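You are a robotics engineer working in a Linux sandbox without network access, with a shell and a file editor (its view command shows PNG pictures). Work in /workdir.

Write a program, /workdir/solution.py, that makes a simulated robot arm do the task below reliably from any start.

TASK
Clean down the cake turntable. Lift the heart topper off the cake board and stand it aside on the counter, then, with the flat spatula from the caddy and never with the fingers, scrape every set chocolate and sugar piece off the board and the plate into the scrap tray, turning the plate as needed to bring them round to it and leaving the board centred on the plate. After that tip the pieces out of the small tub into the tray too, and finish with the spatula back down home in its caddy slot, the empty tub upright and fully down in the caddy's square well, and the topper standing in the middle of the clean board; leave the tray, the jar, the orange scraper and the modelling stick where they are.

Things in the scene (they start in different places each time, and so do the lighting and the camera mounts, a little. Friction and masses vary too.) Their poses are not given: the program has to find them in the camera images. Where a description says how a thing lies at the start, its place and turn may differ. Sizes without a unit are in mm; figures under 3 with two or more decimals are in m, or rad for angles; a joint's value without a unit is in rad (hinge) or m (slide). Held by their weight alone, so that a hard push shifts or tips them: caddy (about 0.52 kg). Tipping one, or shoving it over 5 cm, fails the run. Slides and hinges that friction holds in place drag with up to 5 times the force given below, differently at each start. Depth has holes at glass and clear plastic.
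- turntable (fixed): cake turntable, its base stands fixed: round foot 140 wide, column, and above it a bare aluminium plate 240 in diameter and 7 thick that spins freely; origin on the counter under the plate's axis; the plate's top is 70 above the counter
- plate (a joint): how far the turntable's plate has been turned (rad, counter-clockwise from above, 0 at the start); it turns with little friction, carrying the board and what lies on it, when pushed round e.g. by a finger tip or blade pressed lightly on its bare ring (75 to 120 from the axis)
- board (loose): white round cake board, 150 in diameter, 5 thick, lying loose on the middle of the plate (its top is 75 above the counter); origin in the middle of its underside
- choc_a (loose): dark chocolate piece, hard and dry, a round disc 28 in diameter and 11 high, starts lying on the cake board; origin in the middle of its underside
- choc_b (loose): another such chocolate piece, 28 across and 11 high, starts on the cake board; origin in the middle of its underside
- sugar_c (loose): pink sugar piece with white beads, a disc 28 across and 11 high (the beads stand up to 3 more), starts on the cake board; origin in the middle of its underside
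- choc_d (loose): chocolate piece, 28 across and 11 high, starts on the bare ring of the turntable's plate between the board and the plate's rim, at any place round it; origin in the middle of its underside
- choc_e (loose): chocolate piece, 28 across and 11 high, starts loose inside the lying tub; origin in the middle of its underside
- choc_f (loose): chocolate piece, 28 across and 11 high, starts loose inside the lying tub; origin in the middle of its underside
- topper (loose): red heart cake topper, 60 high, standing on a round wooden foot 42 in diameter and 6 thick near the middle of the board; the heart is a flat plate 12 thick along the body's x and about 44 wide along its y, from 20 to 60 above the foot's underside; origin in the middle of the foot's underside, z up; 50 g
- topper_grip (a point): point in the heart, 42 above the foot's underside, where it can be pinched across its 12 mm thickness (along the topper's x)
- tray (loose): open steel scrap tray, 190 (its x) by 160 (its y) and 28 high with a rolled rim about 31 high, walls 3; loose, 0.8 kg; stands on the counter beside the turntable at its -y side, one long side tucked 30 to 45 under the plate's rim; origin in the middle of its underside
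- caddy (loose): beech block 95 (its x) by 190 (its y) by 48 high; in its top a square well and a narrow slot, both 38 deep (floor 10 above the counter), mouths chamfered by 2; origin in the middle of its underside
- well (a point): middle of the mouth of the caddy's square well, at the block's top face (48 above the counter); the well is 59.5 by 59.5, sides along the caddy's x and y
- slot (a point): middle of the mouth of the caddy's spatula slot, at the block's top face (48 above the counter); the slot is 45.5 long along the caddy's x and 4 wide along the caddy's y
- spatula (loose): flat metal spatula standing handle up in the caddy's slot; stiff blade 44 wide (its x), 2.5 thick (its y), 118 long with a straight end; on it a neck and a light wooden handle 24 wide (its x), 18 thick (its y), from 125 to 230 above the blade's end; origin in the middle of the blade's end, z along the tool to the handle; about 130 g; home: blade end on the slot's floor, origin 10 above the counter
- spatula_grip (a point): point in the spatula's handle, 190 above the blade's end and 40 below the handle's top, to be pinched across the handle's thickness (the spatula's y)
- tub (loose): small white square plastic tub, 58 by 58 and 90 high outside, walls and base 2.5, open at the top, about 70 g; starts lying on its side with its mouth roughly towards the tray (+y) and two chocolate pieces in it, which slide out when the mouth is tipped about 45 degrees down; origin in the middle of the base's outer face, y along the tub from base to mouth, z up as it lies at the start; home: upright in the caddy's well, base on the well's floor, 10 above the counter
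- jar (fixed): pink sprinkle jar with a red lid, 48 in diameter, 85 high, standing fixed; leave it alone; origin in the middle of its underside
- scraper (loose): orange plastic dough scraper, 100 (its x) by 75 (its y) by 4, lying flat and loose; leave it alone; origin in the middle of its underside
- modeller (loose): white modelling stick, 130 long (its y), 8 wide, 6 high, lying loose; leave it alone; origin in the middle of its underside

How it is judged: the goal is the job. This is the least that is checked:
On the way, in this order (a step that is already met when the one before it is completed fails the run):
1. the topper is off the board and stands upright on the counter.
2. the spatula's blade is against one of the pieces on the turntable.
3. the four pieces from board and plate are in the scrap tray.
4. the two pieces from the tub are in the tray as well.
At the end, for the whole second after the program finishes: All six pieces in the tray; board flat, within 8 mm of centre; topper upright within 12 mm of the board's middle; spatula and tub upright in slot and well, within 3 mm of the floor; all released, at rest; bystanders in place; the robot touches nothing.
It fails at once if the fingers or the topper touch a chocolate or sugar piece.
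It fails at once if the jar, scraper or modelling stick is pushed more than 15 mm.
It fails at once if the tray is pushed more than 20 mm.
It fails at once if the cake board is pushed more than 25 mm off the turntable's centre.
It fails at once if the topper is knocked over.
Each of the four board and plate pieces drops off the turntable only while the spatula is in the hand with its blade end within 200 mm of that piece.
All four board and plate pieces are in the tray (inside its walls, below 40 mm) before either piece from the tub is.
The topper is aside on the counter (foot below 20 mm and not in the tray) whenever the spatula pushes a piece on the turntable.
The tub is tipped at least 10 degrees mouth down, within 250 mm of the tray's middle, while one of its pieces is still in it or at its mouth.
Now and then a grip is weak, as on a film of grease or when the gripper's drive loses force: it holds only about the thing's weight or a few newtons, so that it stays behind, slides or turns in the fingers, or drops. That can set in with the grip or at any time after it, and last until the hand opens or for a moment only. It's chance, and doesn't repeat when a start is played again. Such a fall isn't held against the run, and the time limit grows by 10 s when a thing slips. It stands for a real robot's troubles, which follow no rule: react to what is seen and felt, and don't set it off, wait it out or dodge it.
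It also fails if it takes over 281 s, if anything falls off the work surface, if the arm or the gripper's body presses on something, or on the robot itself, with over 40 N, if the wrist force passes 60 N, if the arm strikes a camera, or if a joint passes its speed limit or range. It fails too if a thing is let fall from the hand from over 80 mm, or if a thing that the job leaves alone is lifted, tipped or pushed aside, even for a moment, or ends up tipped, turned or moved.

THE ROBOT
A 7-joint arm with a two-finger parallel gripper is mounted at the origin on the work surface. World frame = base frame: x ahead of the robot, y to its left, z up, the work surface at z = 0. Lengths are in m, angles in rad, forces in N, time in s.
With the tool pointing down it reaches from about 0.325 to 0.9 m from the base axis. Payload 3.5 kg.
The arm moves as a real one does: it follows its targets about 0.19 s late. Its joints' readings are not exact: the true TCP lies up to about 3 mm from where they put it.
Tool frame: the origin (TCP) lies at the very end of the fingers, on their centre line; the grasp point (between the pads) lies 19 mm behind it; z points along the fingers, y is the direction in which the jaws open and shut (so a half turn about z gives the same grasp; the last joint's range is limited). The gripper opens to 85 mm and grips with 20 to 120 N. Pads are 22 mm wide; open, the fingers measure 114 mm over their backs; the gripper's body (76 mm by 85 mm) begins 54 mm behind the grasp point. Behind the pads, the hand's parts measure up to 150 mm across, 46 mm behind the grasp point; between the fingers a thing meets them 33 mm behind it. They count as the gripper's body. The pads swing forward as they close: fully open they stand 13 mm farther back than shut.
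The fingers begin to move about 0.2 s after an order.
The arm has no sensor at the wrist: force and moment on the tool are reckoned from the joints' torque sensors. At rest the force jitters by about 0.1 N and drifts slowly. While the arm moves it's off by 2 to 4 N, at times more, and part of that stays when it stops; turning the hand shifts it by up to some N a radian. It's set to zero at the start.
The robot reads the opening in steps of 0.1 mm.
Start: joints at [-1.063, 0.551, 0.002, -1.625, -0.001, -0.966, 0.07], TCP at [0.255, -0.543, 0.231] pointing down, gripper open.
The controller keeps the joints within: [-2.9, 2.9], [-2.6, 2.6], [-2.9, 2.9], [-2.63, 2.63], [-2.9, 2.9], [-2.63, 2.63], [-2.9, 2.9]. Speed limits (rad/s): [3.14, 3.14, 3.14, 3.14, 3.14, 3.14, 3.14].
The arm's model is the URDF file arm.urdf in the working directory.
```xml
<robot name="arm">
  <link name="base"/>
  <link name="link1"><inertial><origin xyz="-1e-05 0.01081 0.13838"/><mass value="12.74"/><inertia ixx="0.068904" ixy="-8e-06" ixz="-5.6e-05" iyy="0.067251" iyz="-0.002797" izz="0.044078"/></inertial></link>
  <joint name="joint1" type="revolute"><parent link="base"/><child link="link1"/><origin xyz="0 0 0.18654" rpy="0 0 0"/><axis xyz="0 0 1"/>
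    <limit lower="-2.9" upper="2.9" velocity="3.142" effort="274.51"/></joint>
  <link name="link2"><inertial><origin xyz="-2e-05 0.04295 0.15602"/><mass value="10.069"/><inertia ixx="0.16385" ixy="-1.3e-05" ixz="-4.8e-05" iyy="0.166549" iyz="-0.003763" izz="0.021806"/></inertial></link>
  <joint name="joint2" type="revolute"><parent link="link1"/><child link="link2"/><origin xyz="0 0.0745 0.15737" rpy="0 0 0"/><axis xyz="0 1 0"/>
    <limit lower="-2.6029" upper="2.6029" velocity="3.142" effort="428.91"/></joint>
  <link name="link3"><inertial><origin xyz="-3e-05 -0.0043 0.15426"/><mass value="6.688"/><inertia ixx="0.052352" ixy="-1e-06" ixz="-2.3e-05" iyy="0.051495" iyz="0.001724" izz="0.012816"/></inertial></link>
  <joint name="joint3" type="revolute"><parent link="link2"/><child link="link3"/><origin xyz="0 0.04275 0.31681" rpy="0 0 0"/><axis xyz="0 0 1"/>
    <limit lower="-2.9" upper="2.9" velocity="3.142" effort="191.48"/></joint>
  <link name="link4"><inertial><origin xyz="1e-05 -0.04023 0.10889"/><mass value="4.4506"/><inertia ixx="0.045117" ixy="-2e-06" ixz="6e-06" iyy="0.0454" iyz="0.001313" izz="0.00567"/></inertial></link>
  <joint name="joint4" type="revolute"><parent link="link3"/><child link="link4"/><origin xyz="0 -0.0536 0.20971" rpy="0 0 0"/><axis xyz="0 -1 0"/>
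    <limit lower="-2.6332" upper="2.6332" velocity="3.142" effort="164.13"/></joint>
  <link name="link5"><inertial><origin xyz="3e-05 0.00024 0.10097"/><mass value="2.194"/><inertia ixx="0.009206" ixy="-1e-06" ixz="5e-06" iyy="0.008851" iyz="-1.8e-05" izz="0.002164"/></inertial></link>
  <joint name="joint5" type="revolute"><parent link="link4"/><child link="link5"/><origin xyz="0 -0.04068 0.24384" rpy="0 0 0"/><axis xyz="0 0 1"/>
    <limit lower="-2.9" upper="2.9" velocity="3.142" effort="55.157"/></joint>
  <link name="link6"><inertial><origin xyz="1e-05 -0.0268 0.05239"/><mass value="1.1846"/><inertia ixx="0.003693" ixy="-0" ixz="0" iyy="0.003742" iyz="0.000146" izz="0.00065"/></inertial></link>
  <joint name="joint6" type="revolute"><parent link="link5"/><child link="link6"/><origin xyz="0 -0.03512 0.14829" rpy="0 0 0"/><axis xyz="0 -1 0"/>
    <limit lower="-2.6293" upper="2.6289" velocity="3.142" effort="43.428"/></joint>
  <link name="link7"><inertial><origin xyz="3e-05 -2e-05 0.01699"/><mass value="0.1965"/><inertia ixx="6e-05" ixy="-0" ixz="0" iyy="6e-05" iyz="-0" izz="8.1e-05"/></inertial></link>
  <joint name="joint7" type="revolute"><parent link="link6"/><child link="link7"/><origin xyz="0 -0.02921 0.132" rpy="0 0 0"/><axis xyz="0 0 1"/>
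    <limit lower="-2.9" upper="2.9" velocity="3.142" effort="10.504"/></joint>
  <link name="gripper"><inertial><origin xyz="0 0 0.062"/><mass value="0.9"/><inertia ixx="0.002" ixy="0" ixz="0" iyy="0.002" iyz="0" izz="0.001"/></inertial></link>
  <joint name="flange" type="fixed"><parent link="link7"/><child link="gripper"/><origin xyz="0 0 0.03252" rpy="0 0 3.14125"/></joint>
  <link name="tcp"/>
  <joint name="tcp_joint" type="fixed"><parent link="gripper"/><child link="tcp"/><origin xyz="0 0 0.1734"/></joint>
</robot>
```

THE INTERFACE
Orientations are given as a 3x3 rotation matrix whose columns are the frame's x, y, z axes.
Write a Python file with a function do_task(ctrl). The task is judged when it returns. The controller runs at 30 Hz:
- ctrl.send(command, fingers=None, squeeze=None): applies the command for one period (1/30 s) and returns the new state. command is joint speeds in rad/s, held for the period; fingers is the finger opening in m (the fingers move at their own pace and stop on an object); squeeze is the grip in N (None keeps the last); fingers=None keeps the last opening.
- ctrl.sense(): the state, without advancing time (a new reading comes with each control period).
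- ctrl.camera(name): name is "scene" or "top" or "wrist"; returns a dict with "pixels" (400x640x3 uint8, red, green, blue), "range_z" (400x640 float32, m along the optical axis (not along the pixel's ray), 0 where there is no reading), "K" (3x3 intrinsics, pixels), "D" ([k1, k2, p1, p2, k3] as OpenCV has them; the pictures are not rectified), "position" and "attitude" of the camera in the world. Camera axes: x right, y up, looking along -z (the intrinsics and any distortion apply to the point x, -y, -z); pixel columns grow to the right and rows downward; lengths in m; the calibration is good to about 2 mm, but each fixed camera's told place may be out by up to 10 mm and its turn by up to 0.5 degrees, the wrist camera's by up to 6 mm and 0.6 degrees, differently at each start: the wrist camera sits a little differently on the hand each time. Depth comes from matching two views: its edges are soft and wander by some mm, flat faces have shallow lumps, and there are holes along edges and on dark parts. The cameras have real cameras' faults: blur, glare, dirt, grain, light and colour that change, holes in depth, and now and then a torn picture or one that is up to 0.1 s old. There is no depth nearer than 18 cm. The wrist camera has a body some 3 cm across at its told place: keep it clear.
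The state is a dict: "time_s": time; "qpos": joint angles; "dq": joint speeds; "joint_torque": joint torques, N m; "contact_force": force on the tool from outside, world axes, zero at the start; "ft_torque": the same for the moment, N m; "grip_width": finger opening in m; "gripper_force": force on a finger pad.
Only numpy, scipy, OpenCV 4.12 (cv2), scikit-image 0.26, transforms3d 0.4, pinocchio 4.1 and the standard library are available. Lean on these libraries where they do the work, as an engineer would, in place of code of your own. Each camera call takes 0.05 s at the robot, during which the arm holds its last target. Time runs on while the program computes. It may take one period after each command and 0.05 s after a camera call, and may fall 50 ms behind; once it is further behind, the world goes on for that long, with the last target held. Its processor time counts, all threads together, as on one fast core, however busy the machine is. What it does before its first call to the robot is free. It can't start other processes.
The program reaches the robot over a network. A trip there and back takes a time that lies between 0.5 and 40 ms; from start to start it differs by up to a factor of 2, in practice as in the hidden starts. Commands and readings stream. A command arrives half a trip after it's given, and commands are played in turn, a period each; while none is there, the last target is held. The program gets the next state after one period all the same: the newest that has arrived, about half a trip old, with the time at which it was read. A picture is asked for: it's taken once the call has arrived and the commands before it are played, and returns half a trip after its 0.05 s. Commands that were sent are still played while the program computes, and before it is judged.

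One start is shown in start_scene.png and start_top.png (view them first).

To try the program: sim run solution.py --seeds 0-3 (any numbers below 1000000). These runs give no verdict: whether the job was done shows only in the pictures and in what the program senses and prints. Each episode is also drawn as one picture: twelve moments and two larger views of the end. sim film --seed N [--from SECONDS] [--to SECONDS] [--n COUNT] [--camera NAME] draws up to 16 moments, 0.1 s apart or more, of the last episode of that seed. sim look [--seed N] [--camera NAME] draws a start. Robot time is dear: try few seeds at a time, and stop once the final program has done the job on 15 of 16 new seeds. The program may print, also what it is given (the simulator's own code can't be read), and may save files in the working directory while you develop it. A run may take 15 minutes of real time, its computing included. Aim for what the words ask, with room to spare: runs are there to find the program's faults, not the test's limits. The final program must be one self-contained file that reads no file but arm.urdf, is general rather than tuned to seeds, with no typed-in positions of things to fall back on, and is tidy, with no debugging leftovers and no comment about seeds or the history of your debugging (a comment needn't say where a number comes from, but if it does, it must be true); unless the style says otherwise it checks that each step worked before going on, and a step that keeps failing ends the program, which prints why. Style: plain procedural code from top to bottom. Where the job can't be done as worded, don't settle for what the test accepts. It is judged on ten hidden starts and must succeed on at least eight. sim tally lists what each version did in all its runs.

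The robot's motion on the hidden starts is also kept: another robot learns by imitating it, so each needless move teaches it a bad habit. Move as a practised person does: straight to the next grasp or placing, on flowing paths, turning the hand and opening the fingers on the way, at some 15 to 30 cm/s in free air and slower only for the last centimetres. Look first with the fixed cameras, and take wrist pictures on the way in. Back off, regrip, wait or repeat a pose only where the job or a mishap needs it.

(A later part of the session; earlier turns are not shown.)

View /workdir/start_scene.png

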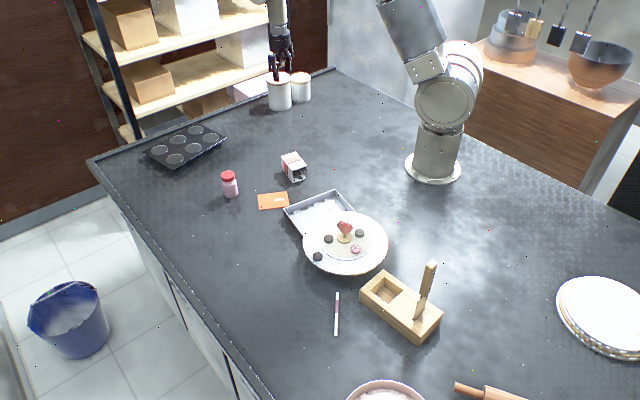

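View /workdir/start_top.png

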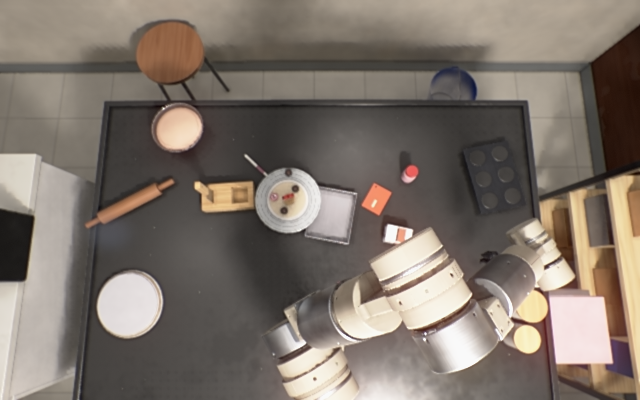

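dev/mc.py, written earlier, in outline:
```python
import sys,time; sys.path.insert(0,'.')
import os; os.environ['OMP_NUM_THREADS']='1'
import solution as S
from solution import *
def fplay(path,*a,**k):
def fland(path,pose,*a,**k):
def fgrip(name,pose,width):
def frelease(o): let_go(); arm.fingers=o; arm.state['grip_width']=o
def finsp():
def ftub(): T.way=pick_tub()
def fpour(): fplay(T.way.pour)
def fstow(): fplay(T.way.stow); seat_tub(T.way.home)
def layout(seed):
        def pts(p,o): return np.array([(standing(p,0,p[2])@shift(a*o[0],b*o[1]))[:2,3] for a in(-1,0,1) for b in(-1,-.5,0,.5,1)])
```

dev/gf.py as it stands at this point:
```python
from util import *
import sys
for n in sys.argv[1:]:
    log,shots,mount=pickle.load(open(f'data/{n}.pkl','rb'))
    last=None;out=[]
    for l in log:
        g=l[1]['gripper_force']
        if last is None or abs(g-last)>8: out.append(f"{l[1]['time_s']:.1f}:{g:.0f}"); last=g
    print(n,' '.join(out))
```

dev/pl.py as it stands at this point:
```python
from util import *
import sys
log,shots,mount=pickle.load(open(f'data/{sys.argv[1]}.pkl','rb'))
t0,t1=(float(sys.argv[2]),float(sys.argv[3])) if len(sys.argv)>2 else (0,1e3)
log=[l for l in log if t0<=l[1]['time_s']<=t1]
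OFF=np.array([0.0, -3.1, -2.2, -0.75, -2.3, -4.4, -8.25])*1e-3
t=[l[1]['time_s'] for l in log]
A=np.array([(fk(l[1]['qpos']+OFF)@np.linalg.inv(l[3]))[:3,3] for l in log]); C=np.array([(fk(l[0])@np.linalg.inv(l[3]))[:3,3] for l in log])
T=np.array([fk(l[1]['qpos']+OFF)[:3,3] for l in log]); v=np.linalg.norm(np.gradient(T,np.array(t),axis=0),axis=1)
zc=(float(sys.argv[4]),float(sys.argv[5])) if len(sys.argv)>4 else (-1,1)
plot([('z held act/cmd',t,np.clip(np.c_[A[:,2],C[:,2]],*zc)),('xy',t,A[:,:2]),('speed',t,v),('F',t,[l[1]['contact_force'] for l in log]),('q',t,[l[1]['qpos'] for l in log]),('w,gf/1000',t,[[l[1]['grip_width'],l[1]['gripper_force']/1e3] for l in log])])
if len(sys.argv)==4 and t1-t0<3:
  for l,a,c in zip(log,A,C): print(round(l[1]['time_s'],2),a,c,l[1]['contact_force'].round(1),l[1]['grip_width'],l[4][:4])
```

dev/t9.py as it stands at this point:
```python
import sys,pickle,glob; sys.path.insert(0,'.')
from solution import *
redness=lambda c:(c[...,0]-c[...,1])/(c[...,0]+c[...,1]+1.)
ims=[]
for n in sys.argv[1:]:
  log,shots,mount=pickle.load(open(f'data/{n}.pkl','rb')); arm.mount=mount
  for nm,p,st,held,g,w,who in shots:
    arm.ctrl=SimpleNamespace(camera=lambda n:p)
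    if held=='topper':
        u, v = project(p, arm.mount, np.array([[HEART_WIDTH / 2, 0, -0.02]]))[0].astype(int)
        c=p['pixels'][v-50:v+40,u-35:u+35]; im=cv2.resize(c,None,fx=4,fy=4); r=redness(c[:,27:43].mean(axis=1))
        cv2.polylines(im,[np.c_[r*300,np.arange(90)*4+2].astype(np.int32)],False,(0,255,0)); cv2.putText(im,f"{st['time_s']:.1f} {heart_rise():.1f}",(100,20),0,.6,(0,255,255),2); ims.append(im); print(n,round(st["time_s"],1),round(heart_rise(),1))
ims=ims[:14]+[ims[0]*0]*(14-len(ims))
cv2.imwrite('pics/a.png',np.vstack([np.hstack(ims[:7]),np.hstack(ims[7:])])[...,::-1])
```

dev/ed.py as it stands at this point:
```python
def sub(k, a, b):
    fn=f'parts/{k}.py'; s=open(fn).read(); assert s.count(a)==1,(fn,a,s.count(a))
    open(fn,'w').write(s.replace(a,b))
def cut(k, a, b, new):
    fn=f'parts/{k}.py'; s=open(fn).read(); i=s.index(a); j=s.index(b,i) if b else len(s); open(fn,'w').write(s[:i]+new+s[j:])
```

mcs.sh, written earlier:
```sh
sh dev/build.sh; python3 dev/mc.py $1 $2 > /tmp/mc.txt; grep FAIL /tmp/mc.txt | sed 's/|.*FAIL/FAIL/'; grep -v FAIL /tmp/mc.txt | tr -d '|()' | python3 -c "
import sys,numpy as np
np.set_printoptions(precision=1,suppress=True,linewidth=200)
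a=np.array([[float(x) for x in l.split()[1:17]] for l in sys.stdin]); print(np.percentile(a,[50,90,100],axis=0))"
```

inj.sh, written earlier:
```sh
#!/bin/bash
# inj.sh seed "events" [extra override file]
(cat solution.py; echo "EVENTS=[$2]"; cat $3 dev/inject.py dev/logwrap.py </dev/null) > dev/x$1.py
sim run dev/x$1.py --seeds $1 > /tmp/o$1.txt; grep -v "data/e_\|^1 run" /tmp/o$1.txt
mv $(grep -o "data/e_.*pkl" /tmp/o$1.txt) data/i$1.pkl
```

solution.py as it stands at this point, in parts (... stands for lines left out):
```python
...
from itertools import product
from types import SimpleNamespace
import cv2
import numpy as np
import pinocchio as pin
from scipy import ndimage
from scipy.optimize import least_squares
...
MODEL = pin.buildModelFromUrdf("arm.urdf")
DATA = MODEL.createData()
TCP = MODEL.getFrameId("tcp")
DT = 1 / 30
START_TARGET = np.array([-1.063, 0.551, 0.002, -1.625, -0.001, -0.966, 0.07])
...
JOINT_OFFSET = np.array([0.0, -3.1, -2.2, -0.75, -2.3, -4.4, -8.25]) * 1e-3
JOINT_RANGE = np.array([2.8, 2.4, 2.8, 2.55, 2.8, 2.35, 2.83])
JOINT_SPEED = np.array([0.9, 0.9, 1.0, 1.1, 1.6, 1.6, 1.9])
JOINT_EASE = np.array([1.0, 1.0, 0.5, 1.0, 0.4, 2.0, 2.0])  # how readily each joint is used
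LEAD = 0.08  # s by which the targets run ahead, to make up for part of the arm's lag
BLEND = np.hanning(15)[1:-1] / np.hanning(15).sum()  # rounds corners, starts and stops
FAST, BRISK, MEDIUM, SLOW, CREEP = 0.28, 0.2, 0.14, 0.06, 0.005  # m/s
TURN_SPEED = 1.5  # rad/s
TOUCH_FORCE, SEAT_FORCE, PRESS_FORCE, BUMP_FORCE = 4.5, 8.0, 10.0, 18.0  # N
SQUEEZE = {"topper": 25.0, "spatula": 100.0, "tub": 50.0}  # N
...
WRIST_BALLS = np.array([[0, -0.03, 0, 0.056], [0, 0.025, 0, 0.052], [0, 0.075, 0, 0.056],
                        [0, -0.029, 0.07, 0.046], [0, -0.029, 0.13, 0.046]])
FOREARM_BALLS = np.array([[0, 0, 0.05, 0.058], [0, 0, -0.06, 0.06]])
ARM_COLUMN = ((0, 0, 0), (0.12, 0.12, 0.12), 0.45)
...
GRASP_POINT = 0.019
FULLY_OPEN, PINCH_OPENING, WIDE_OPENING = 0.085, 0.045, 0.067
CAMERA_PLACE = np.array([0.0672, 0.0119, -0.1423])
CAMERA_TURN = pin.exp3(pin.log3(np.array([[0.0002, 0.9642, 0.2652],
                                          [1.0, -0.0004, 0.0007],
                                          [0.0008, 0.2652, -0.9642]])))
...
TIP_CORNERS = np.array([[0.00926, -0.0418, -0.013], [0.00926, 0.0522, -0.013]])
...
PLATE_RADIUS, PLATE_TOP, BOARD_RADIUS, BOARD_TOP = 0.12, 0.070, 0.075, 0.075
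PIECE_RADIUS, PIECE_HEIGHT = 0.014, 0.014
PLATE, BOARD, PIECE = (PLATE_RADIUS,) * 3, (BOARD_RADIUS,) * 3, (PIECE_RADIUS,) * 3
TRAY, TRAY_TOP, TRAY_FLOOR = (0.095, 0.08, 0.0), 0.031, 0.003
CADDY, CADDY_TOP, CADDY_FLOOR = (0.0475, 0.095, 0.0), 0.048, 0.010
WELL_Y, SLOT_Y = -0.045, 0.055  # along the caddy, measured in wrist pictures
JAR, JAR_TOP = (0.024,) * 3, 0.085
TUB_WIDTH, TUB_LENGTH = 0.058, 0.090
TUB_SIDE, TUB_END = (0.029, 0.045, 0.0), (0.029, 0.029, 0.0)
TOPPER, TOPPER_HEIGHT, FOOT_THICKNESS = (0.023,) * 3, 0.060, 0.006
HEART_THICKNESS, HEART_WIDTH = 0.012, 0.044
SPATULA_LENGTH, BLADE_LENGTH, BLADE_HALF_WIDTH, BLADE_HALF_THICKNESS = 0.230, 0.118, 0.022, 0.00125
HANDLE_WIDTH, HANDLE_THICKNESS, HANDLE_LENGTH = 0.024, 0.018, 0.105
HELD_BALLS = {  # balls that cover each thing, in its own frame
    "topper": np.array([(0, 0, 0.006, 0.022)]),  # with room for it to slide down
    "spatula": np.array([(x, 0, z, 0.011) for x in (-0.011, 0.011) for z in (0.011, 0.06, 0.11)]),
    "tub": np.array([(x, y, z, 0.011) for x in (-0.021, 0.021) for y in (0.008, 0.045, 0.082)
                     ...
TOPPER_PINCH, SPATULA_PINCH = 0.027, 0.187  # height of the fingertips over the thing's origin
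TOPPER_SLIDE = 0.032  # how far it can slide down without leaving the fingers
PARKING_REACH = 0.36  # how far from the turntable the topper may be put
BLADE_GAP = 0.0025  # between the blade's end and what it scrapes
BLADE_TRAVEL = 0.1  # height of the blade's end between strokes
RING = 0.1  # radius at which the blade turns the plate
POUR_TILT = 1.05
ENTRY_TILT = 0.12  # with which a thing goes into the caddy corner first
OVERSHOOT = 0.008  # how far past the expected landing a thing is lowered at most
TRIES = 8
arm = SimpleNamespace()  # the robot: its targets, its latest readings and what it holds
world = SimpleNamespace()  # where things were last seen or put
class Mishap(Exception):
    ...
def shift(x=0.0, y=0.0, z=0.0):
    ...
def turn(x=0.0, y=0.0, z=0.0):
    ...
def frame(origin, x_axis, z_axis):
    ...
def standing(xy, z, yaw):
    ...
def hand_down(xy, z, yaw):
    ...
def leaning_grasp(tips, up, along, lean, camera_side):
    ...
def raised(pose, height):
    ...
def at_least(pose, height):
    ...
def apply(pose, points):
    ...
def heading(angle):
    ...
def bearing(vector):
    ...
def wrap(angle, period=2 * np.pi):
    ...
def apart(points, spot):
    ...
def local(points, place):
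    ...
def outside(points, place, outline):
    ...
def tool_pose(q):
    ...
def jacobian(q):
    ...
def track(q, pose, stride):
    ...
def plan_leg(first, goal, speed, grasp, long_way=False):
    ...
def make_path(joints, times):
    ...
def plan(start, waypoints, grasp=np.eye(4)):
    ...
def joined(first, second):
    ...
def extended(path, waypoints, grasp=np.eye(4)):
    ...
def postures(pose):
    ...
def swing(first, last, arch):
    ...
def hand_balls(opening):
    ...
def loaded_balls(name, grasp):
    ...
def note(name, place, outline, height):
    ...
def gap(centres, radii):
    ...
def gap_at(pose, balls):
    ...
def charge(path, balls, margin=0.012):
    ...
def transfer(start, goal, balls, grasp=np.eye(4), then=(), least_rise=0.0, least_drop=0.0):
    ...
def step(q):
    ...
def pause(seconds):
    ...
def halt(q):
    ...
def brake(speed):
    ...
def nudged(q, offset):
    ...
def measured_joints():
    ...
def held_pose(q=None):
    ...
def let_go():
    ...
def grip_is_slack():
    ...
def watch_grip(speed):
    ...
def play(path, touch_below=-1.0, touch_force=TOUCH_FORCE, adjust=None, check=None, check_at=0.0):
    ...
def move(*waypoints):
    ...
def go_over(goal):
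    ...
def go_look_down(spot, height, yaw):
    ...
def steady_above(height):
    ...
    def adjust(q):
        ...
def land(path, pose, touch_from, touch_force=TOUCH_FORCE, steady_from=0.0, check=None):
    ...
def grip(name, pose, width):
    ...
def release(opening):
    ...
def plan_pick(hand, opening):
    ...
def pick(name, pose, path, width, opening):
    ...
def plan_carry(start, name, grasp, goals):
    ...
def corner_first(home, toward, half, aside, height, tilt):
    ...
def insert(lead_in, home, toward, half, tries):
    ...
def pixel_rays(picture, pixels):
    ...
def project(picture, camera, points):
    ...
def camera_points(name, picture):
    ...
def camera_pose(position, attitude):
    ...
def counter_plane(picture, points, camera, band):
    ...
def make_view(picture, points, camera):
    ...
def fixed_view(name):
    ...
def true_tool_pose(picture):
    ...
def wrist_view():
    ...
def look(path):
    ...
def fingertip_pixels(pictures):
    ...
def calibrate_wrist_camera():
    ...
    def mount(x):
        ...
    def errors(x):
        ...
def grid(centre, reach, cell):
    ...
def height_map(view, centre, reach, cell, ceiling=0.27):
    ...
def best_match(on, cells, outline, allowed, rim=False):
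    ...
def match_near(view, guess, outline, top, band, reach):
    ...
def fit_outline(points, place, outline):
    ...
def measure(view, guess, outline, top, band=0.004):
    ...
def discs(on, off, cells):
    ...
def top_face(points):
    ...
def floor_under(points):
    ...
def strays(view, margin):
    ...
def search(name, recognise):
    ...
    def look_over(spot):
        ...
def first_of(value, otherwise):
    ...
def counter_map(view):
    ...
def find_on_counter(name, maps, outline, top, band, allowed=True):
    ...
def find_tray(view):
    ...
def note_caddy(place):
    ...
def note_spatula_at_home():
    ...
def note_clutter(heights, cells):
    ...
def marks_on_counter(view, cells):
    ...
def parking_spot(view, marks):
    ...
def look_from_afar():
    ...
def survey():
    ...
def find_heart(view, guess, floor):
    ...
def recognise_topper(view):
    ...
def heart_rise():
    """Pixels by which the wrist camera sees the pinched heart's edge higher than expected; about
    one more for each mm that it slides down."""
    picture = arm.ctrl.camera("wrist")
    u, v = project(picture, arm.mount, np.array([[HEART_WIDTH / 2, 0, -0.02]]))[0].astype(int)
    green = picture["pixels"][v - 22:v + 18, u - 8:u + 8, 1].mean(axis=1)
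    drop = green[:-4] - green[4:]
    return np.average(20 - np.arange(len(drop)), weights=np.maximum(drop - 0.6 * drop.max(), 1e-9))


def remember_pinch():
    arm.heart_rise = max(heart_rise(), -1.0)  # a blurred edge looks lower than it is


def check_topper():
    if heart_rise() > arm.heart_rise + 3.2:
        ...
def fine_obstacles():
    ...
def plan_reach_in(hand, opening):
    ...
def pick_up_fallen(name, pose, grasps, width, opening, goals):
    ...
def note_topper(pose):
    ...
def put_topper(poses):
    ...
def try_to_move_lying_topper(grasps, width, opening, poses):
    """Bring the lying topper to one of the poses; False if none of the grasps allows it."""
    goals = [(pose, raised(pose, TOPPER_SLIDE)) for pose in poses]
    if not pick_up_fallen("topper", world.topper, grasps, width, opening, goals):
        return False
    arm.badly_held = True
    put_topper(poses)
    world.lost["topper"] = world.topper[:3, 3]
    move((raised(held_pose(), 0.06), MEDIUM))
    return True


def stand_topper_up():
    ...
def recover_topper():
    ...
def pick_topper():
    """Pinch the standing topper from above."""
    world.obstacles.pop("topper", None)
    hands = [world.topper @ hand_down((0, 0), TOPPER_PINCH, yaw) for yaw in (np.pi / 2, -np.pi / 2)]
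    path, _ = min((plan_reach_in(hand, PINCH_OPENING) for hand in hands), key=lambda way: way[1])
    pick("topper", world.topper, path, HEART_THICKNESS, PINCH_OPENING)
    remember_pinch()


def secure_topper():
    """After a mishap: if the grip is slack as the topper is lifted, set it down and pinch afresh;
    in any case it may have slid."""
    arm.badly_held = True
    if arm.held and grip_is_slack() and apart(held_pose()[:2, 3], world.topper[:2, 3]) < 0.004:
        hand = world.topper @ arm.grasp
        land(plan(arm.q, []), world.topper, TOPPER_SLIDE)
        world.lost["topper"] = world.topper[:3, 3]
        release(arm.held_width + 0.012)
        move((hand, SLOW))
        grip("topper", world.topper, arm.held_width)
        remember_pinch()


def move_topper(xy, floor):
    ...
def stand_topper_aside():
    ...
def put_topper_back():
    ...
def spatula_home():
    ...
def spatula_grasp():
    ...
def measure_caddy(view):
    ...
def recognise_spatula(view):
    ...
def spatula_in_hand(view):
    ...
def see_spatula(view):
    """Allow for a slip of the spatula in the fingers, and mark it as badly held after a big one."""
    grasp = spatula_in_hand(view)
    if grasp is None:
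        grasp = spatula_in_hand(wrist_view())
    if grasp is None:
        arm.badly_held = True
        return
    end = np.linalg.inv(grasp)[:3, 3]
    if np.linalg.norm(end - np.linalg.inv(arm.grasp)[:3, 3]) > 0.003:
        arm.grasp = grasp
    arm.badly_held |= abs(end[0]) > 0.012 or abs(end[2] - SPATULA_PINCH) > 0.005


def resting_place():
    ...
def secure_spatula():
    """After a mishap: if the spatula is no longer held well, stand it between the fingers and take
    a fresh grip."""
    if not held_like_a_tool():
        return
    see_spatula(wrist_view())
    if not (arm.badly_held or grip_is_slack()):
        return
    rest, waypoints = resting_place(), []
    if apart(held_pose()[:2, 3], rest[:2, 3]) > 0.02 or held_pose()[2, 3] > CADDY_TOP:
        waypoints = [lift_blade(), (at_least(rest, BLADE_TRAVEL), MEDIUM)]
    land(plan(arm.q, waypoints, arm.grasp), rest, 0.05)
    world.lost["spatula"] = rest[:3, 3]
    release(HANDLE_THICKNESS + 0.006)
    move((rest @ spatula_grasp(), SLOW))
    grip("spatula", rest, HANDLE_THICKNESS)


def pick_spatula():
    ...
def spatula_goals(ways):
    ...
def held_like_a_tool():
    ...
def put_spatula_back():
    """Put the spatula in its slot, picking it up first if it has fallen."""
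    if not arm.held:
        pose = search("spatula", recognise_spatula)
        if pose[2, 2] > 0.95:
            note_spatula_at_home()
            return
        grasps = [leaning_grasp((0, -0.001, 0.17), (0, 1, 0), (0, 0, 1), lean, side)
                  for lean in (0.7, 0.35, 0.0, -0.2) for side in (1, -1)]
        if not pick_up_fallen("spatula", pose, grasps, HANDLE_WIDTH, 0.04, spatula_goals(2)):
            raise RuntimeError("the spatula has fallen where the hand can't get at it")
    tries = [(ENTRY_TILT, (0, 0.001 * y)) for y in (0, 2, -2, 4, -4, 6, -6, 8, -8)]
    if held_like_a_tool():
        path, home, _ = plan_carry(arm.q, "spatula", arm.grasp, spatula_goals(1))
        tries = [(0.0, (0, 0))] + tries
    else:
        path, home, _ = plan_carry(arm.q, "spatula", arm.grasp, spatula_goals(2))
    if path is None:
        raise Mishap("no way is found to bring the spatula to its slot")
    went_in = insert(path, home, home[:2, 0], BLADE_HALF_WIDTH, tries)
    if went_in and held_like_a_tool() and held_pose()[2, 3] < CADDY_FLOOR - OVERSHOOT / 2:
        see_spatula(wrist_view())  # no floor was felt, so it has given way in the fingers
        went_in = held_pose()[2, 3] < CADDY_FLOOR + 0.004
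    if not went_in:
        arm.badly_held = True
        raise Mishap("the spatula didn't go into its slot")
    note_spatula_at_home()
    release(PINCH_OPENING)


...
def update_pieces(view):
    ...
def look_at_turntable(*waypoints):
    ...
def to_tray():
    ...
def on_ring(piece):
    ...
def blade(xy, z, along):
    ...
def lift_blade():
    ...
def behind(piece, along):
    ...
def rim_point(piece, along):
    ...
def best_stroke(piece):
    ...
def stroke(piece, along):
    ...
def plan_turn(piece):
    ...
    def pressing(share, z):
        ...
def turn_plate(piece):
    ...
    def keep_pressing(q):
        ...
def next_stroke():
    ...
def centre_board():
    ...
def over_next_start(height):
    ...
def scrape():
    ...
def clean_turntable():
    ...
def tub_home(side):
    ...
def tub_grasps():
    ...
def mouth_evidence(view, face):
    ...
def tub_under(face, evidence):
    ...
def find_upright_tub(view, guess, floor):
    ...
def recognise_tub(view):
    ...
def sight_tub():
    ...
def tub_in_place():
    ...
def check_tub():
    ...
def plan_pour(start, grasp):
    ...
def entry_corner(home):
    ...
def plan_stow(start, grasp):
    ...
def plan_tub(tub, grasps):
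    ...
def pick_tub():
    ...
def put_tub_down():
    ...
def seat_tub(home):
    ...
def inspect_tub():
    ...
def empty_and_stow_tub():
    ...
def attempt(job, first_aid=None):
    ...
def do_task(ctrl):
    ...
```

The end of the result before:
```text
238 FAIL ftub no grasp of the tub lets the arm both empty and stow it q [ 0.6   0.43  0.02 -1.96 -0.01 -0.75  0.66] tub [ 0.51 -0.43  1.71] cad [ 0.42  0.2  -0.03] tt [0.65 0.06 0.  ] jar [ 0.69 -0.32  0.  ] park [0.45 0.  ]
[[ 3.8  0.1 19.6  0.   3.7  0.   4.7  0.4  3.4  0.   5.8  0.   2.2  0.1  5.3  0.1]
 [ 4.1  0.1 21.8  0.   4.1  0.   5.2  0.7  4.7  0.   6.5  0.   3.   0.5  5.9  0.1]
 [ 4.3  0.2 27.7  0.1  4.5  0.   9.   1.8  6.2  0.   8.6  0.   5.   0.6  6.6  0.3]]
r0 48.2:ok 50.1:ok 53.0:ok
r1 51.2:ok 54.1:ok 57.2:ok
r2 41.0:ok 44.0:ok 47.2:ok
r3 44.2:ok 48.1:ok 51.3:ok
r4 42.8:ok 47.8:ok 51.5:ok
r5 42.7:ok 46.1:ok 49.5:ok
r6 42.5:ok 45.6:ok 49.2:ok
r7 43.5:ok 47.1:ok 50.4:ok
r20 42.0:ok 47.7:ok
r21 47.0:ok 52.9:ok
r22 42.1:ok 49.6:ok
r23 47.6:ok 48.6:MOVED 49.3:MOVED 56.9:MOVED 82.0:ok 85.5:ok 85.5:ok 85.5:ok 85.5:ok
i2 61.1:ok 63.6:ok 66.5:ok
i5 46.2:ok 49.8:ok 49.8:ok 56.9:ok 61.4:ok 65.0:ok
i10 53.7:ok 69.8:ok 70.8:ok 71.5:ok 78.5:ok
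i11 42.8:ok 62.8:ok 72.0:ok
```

```bash
cd /workdir && cat > dev/t11.py <<'E'
from mc import *
def f(seed):
    o=one(seed)
    if 'FAIL' in o:
        world.obstacles.pop('topper',None)
        try: plan_tub(T.tub,tub_grasps()); return seed,'FAIL due to topper',o[-130:]
        except RuntimeError: return seed,'FAIL other',o[-130:]
    w=T.way; note_spatula_at_home(); world.obstacles.pop('tub',None); note('topper',np.r_[world.parking,0],TOPPER,.06); note('turntable',world.plate,PLATE,.075)
    b=hand_balls(.067); over=w.stow.end; d=plan(over,[(w.home,SLOW)],w.grasp)
    return seed,'ok',0.012-charge(d,b)/300,0.018-charge(w.stow,loaded_balls('tub',w.grasp),.018)/300,0.012-charge(w.pour,b)/300,w.stow.duration
if __name__=='__main__':
    from multiprocessing import Pool
    o=Pool().map(f,range(1200))
    for x in o:
        if x[1]!='ok': print(x)
    a=np.array([x[2:] for x in o if x[1]=='ok']); print(np.percentile(a*[1e3,1e3,1e3,1],[0,1,5,20,50,90,99],axis=0))
E
python3 dev/t11.py
```

```text
(238, 'FAIL due to topper', '96 -0.01 -0.75  0.66] tub [ 0.51 -0.43  1.71] cad [ 0.42  0.2  -0.03] tt [0.65 0.06 0.  ] jar [ 0.69 -0.32  0.  ] park [0.45 0.  ]')
(434, 'FAIL due to topper', ' 2.52  0.68 -2.31] tub [ 0.38 -0.28 -0.01] cad [ 0.59  0.45 -0.4 ] tt [ 0.49 -0.08  0.  ] jar [ 0.7  -0.26  0.  ] park [0.52 0.14]')
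[[ 3.76 -1.32  2.68  1.82]
 [ 6.63  5.38  4.94  2.  ]
 [ 6.63  8.15  7.28  2.16]
 [11.82 12.68  9.93  2.4 ]
 [12.   16.92 12.    2.77]
 [12.   18.   12.    3.5 ]
 [12.   18.   12.    4.46]]
```

```bash
cd /workdir && dev/inj.sh 23 "('tub',1,1.5,.0004,.07)" > /tmp/a1 &
cd /workdir; dev/inj.sh 24 "('tub',1,0.2,.0006,.15),('spatula',1,6,.0006,.07)" > /tmp/a2 &
wait; cat /tmp/a1 /tmp/a2; cd /workdir; python3 dev/gf.py i23 i24;  python3 dev/pl.py i24
```

View /workdir/pics/p.png

```text
seed 23: ran (64.96 s, 1.09 s of it while the program computed)
  peaks (forces smoothed over 0.04 s; joint_speed as a share of its limit): {'wrist_N': 13.35, 'joint_speed': 0.6}
  printed:
    inject ('tub', 1, 1.5, 0.0004, 0.07) at 41.6 [ 0.595 -0.282  0.128]
    Done after 63.6 s.
seed 23 drawn, picture: /workdir/pics/film_67_23.png
seed 24: ran (89.05 s, 1.78 s of it while the program computed)
  peaks (forces smoothed over 0.04 s; joint_speed as a share of its limit): {'wrist_N': 14.57, 'joint_speed': 0.6}
  printed:
    At 5.8 s the grip on the topper went slack.
    At 16.0 s the grip on the spatula went slack.
    inject ('spatula', 1, 6, 0.0006, 0.07) at 21.5 [0.494 0.331 0.018]
    At 21.9 s the grip on the spatula went slack.
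    inject ('tub', 1, 0.2, 0.0006, 0.15) at 53.9 [ 0.622 -0.276  0.035]
    At 54.2 s the grip on the tub went slack.
    At 82.7 s the topper has slid in the fingers.
    Done after 87.6 s.
seed 24 drawn, picture: /workdir/pics/film_68_24.png
i23 0.6:0 5.6:26 8.8:0 12.7:67 12.8:97 34.4:0 40.0:54 53.6:0 59.2:8 59.2:25 62.2:0
i24 0.6:0 5.4:28 5.7:7 8.3:28 11.5:0 15.3:67 15.4:97 15.8:53 15.9:17 15.9:97 21.7:38 21.8:97 22.8:0 23.6:99 47.7:0 53.6:54 54.1:8 54.3:55 59.1:0 62.7:54 75.9:0 81.4:26 86.2:0
```

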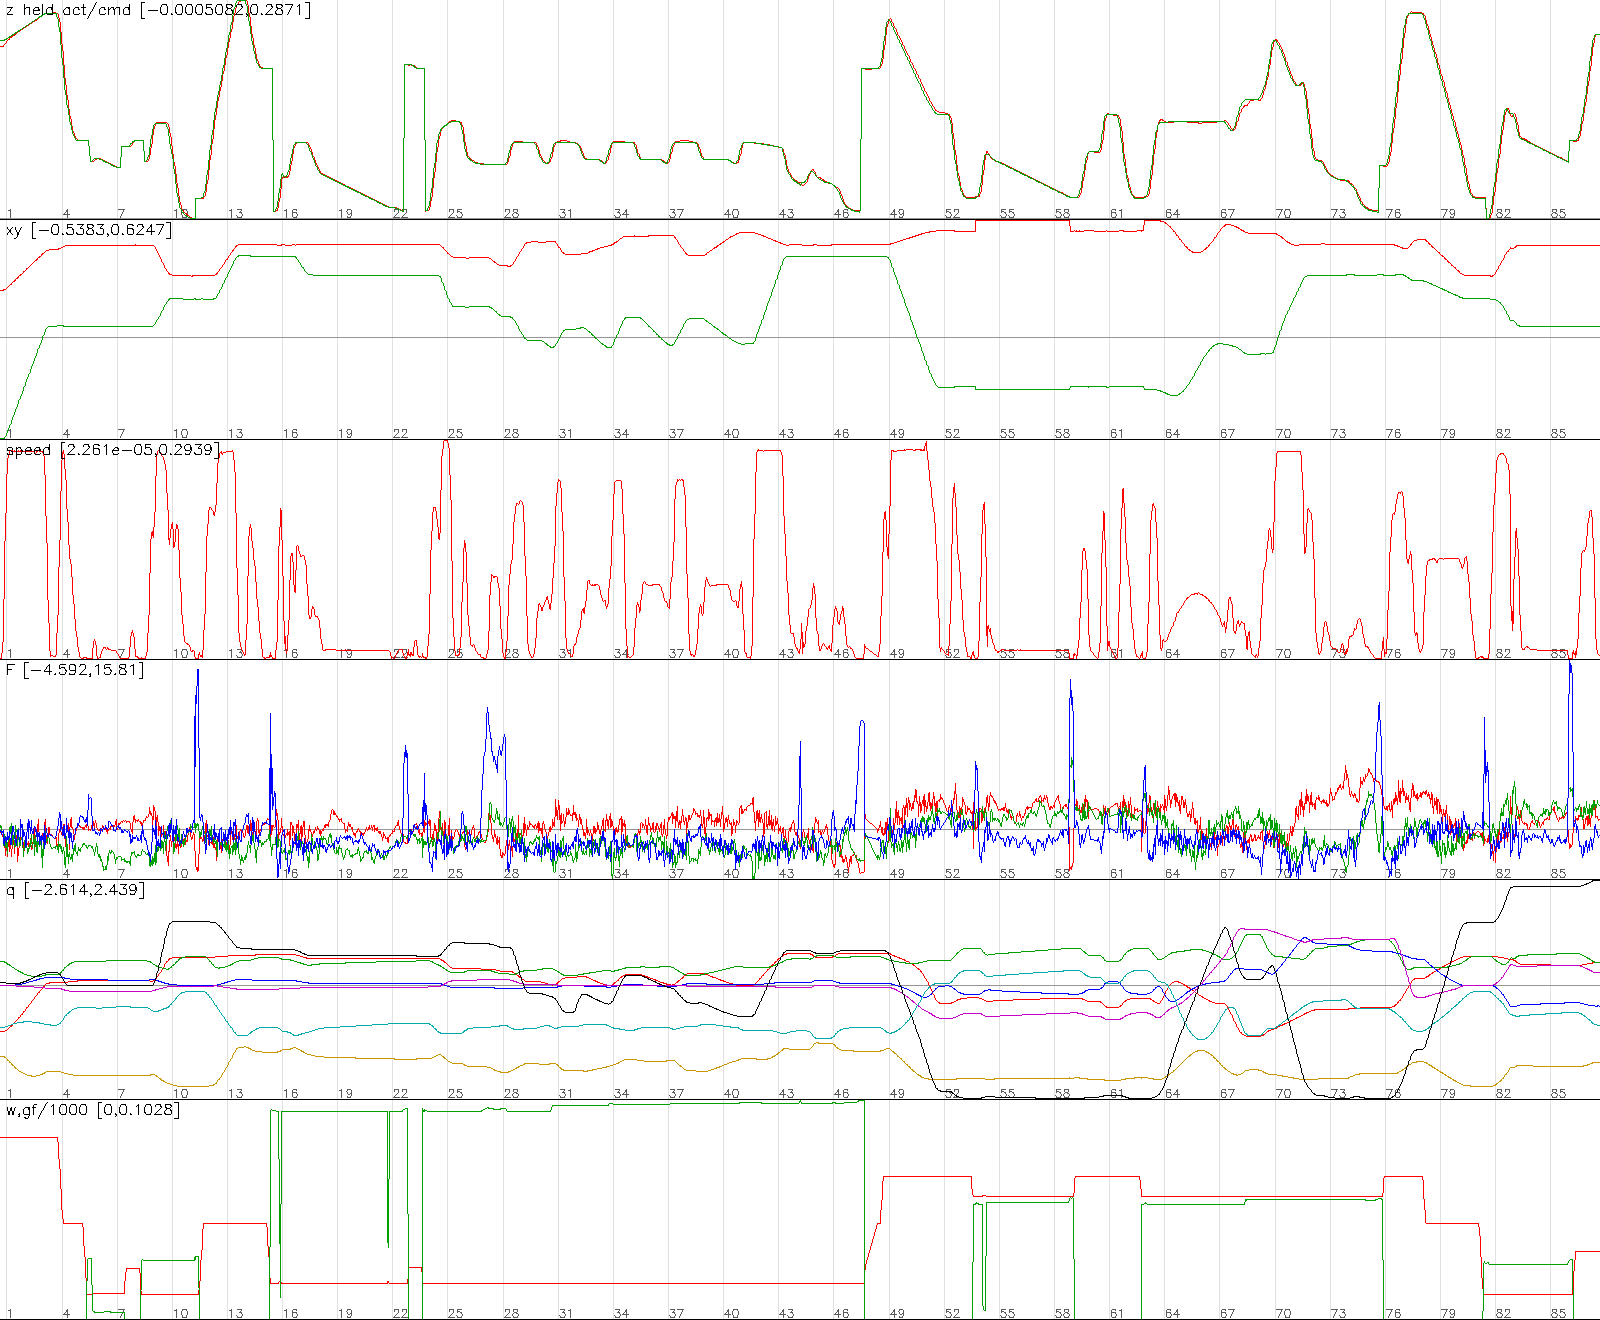

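```bash
cd /workdir && python3 dev/t9.py i24 i23 r20 r21 r22 r23 | xargs -n 6; python3 dev/pl.py i24 85.9 86.15 | cut -c1-90; cat > dev/t12.py <<'E'
import sys,pickle; sys.path.insert(0,'.')
from solution import *
np.set_printoptions(precision=2,suppress=True,linewidth=200)
for n in sys.argv[1:]:
    log,shots,arm.mount=pickle.load(open(f'data/{n}.pkl','rb'))
    s=[s for s in shots if 'inspect' in s[6]][-1]; vars(world).update(s[5]); arm.q=s[2]['qpos']; let_go(); world.obstacles.pop('topper')
    print(n,arm.q)
    for yaw in (1.57,-1.57):
        h=world.topper@hand_down((0,0),TOPPER_PINCH,yaw); p,pr=plan_reach_in(h,.045); print('  ',round(gap_at(h,hand_balls(.045)),3),round(pr,2),p and (round(p.duration,2),p.end))
E
python3 dev/t12.py i24 i23 r20 r21 r22
```

View /workdir/pics/a.png

```text
i24 5.5 -3.1 i24 8.4 -3.9
i24 9.9 -3.4 i24 81.4 -2.7
i24 82.7 3.1 i23 5.7 -1.9
i23 7.2 -0.8 i23 59.3 -3.1
i23 60.7 -2.1 r20 5.3 -2.3
r20 6.8 -0.4 r20 57.6 0.3
r20 59.0 0.7 r21 5.5 -3.0
r21 7.0 -1.9 r21 61.1 1.0
r21 62.5 -2.1 r22 6.3 0.1
r22 7.8 0.9 r22 57.2 -0.4
r22 58.6 0.2 r23 5.7 -2.7
r23 7.2 -1.6
85.92 [0.489  0.0614 0.0752] [0.4886 0.0616 0.0745] [ 0.8  2.7 -0.2] 0.011663000000000001 
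85.96 [0.489  0.0613 0.0751] [0.4886 0.0616 0.0741] [-0.9  3.2  6. ] 0.011663000000000001 
85.99 [0.489  0.0613 0.0751] [0.4885 0.0616 0.0751] [-0.6  3.7  9.4] 0.011663000000000001 
86.03 [0.4888 0.0612 0.1022] [0.4883 0.0615 0.1022] [-1.8  3.8 15.8] 0.011663000000000001 
86.06 [0.4888 0.0612 0.1022] [0.4883 0.0615 0.1022] [-1.6  3.9 15.3] 0.011663000000000001 
86.09 [0.4888 0.0612 0.1022] [0.4883 0.0615 0.1022] [-1.4  3.6 14.7] 0.011663000000000001 
86.12 [0.4888 0.0612 0.1022] [0.4883 0.0615 0.1022] [-1.5  3.6 15.3] 0.011663000000000001 
i24 [ 0.16  0.42  0.61 -1.76 -0.27 -1.05 -1.48]
   0.03 2.13 (np.float64(2.66), array([ 0.67,  0.68, -0.  , -2.32,  0.01, -0.14,  1.44]))
   0.03 2.29 (np.float64(2.26), array([ 0.63,  0.67,  0.04, -2.38, -0.28, -0.1 , -1.42]))
i23 [ 1.02  0.86 -1.11 -1.63  0.83 -1.19 -0.69]
   0.03 0.78 (np.float64(1.35), array([ 0.56,  0.91, -0.57, -2.02,  1.03, -0.52, -0.14]))
   0.03 1.14 (np.float64(1.72), array([ 0.24,  0.69, -0.01, -2.27,  0.02, -0.18, -2.3 ]))
r20 [ 0.13  0.3   0.59 -1.93 -0.2  -0.97 -0.64]
   0.03 2.09 (np.float64(2.66), array([ 0.37,  0.73,  0.01, -2.07, -0.02, -0.34,  2.08]))
   0.03 0.78 (np.float64(1.36), array([ 0.24,  0.69,  0.18, -2.16, -0.38, -0.31, -0.72]))
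r21 [ 0.63  0.53 -0.25 -1.59  0.15 -1.03 -1.97]
   0.03 2.09 (np.float64(2.66), array([ 0.21,  1.03, -0.2 , -1.32,  0.23, -0.82,  0.77]))
   0.03 1.15 (np.float64(1.72), array([ 0.16,  0.99, -0.1 , -1.36,  0.12, -0.8 , -2.3 ]))
r22 [ 0.24  0.23  0.57 -2.02 -0.15 -0.93 -0.83]
   0.03 2.09 (np.float64(2.66), array([ 0.49,  0.72,  0.01, -2.14, -0.01, -0.29,  1.93]))
   0.03 0.76 (np.float64(1.33), array([ 0.38,  0.68,  0.15, -2.23, -0.37, -0.25, -0.87]))
```

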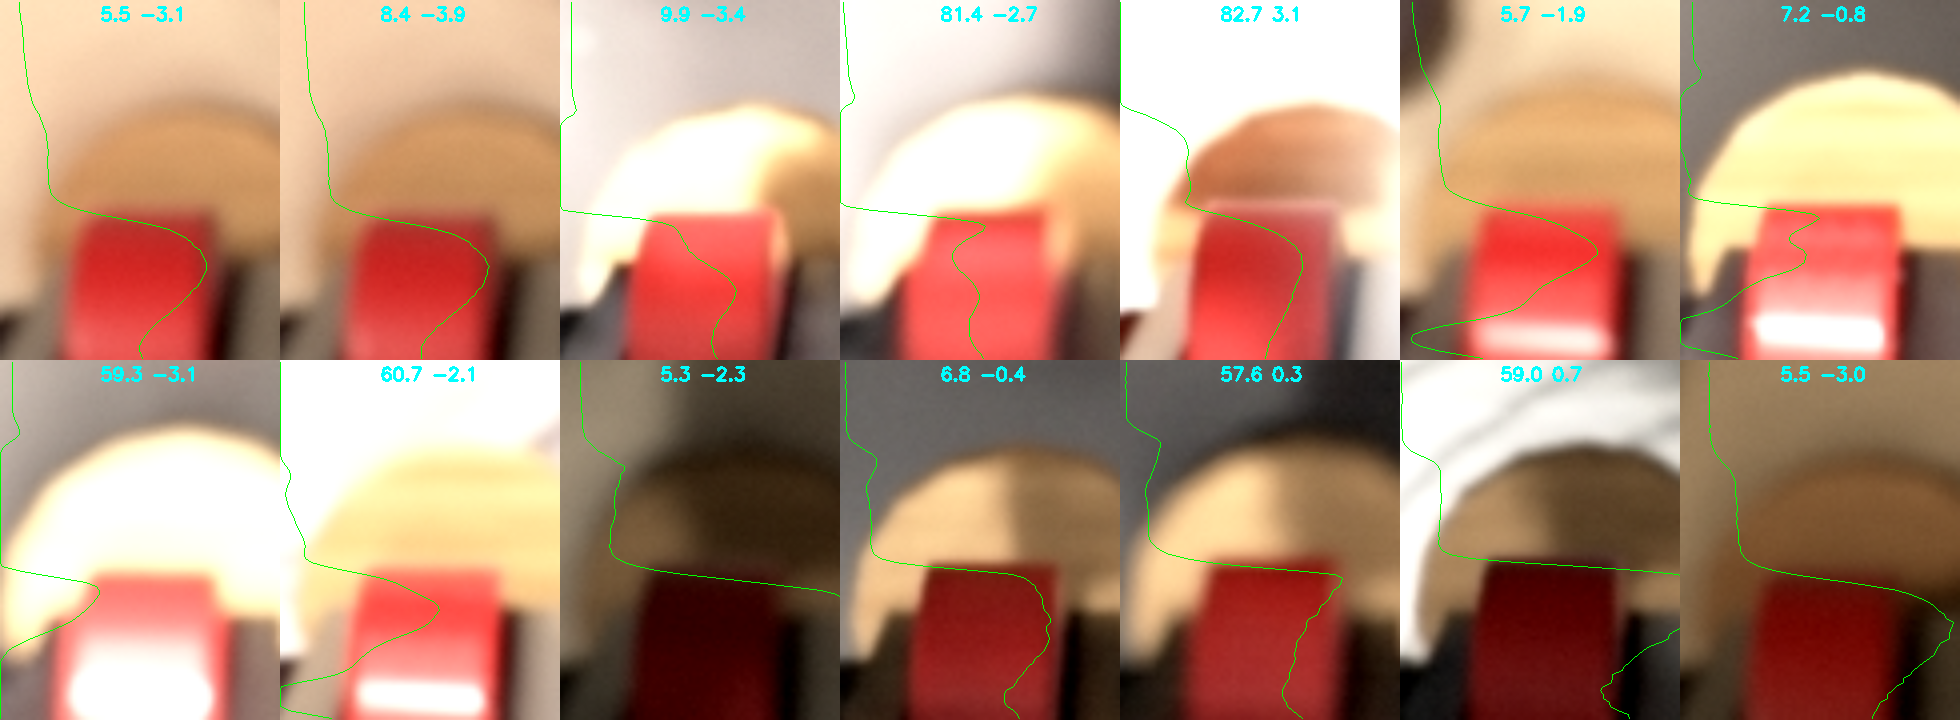

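```bash
cd /workdir && python3 - <<'E'
import sys; sys.path.insert(0,'dev')
from ed import *
cut(4,'    green = picture["pixels"][v - 22','def remember_pinch','''    red, green, _ = picture["pixels"][v - 26:v + 18, u - 8:u + 8].mean(axis=1).T
    redness = (red - green) / (red + green + 1)
    rough = np.argmax(redness[4:] - redness[:-4])
    rows = np.arange(len(green) - 4)
    drop = (green[:-4] - green[4:]) * (abs(rows - rough) <= 5)  # less swayed by the exposure
    return np.average(24 - rows, weights=np.maximum(drop - 0.6 * drop.max(), 0) + 1e-9)


''')
sub(4,'''    path, _ = min((plan_reach_in(hand, PINCH_OPENING) for hand in hands), key=lambda way: way[1])
    pick("topper", world.topper, path, HEART''','''    paths, prices = zip(*(plan_reach_in(hand, PINCH_OPENING) for hand in hands))
    alike = [hand[:2, 0] @ held_pose()[:2, 0] for hand in hands]  # spare the wrist a half turn
    path = paths[np.argmin(np.array(prices) - 0.6 * np.array(alike))]
    pick("topper", world.topper, path, HEART''')
sub(5,'''    """Allow for a slip of the spatula in the fingers, and mark it as badly held after a big one."""
''','''    """Allow for a slip of the spatula in the fingers, and mark it as badly held after a big one.
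    Return whether it was seen."""
''')
sub(5,'''        arm.badly_held = True
        return
''','''        arm.badly_held = True
        return False
''')
sub(5,'''SPATULA_PINCH) > 0.005
''','''SPATULA_PINCH) > 0.005
    return True
''')
sub(5,'''    see_spatula(wrist_view())
    if not (arm''','''    seen = see_spatula(wrist_view())
    if not (arm''')
sub(5,'rest, 0.05)','rest, 0.012 if seen else 0.05)')
E
sh dev/mcs.sh 0 100; python3 dev/t9.py i24 i23 r20 r21 r22 r23 i10 i11 i4| xargs -n 12; awk 'length>100' solution.py
```

```text
[[ 3.8  0.1 20.   0.   3.8  0.   4.8  0.4  3.5  0.   5.8  0.   2.1  0.1  5.2  0.1]
 [ 4.1  0.1 22.   0.   4.1  0.   5.2  0.7  4.7  0.   6.5  0.   2.8  0.4  5.8  0.1]
 [ 4.3  0.2 23.4  0.1  4.5  0.   9.   1.2  5.7  0.   7.8  0.   4.7  0.6  7.3  0.2]]
i24 5.5 -3.1 i24 8.4 -3.9 i24 9.9 -3.4 i24 81.4 -2.7
i24 82.7 -3.2 i23 5.7 -1.9 i23 7.2 -0.8 i23 59.3 -3.1
i23 60.7 -2.1 r20 5.3 -2.3 r20 6.8 -0.4 r20 57.6 0.3
r20 59.0 0.7 r21 5.5 -3.0 r21 7.0 -1.9 r21 61.1 1.0
r21 62.5 -2.1 r22 6.3 0.1 r22 7.8 0.9 r22 57.2 -0.4
r22 58.6 0.2 r23 5.7 -2.7 r23 7.2 -1.6 i10 5.9 -6.9
i10 7.4 -2.4 i10 93.9 -0.1 i10 95.5 0.7 i11 5.9 -0.1
i11 7.4 0.7 i11 83.8 -0.3 i11 85.1 1.3 i4 5.8 -5.8
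i4 23.6 -2.1 i4 23.9 -2.2 i4 27.1 -0.7 i4 29.4 -2.1
i4 30.9 -2.8 i4 35.6 -1.7 i4 37.5 -0.1 i4 40.8 0.2
i4 42.4 -0.7
```

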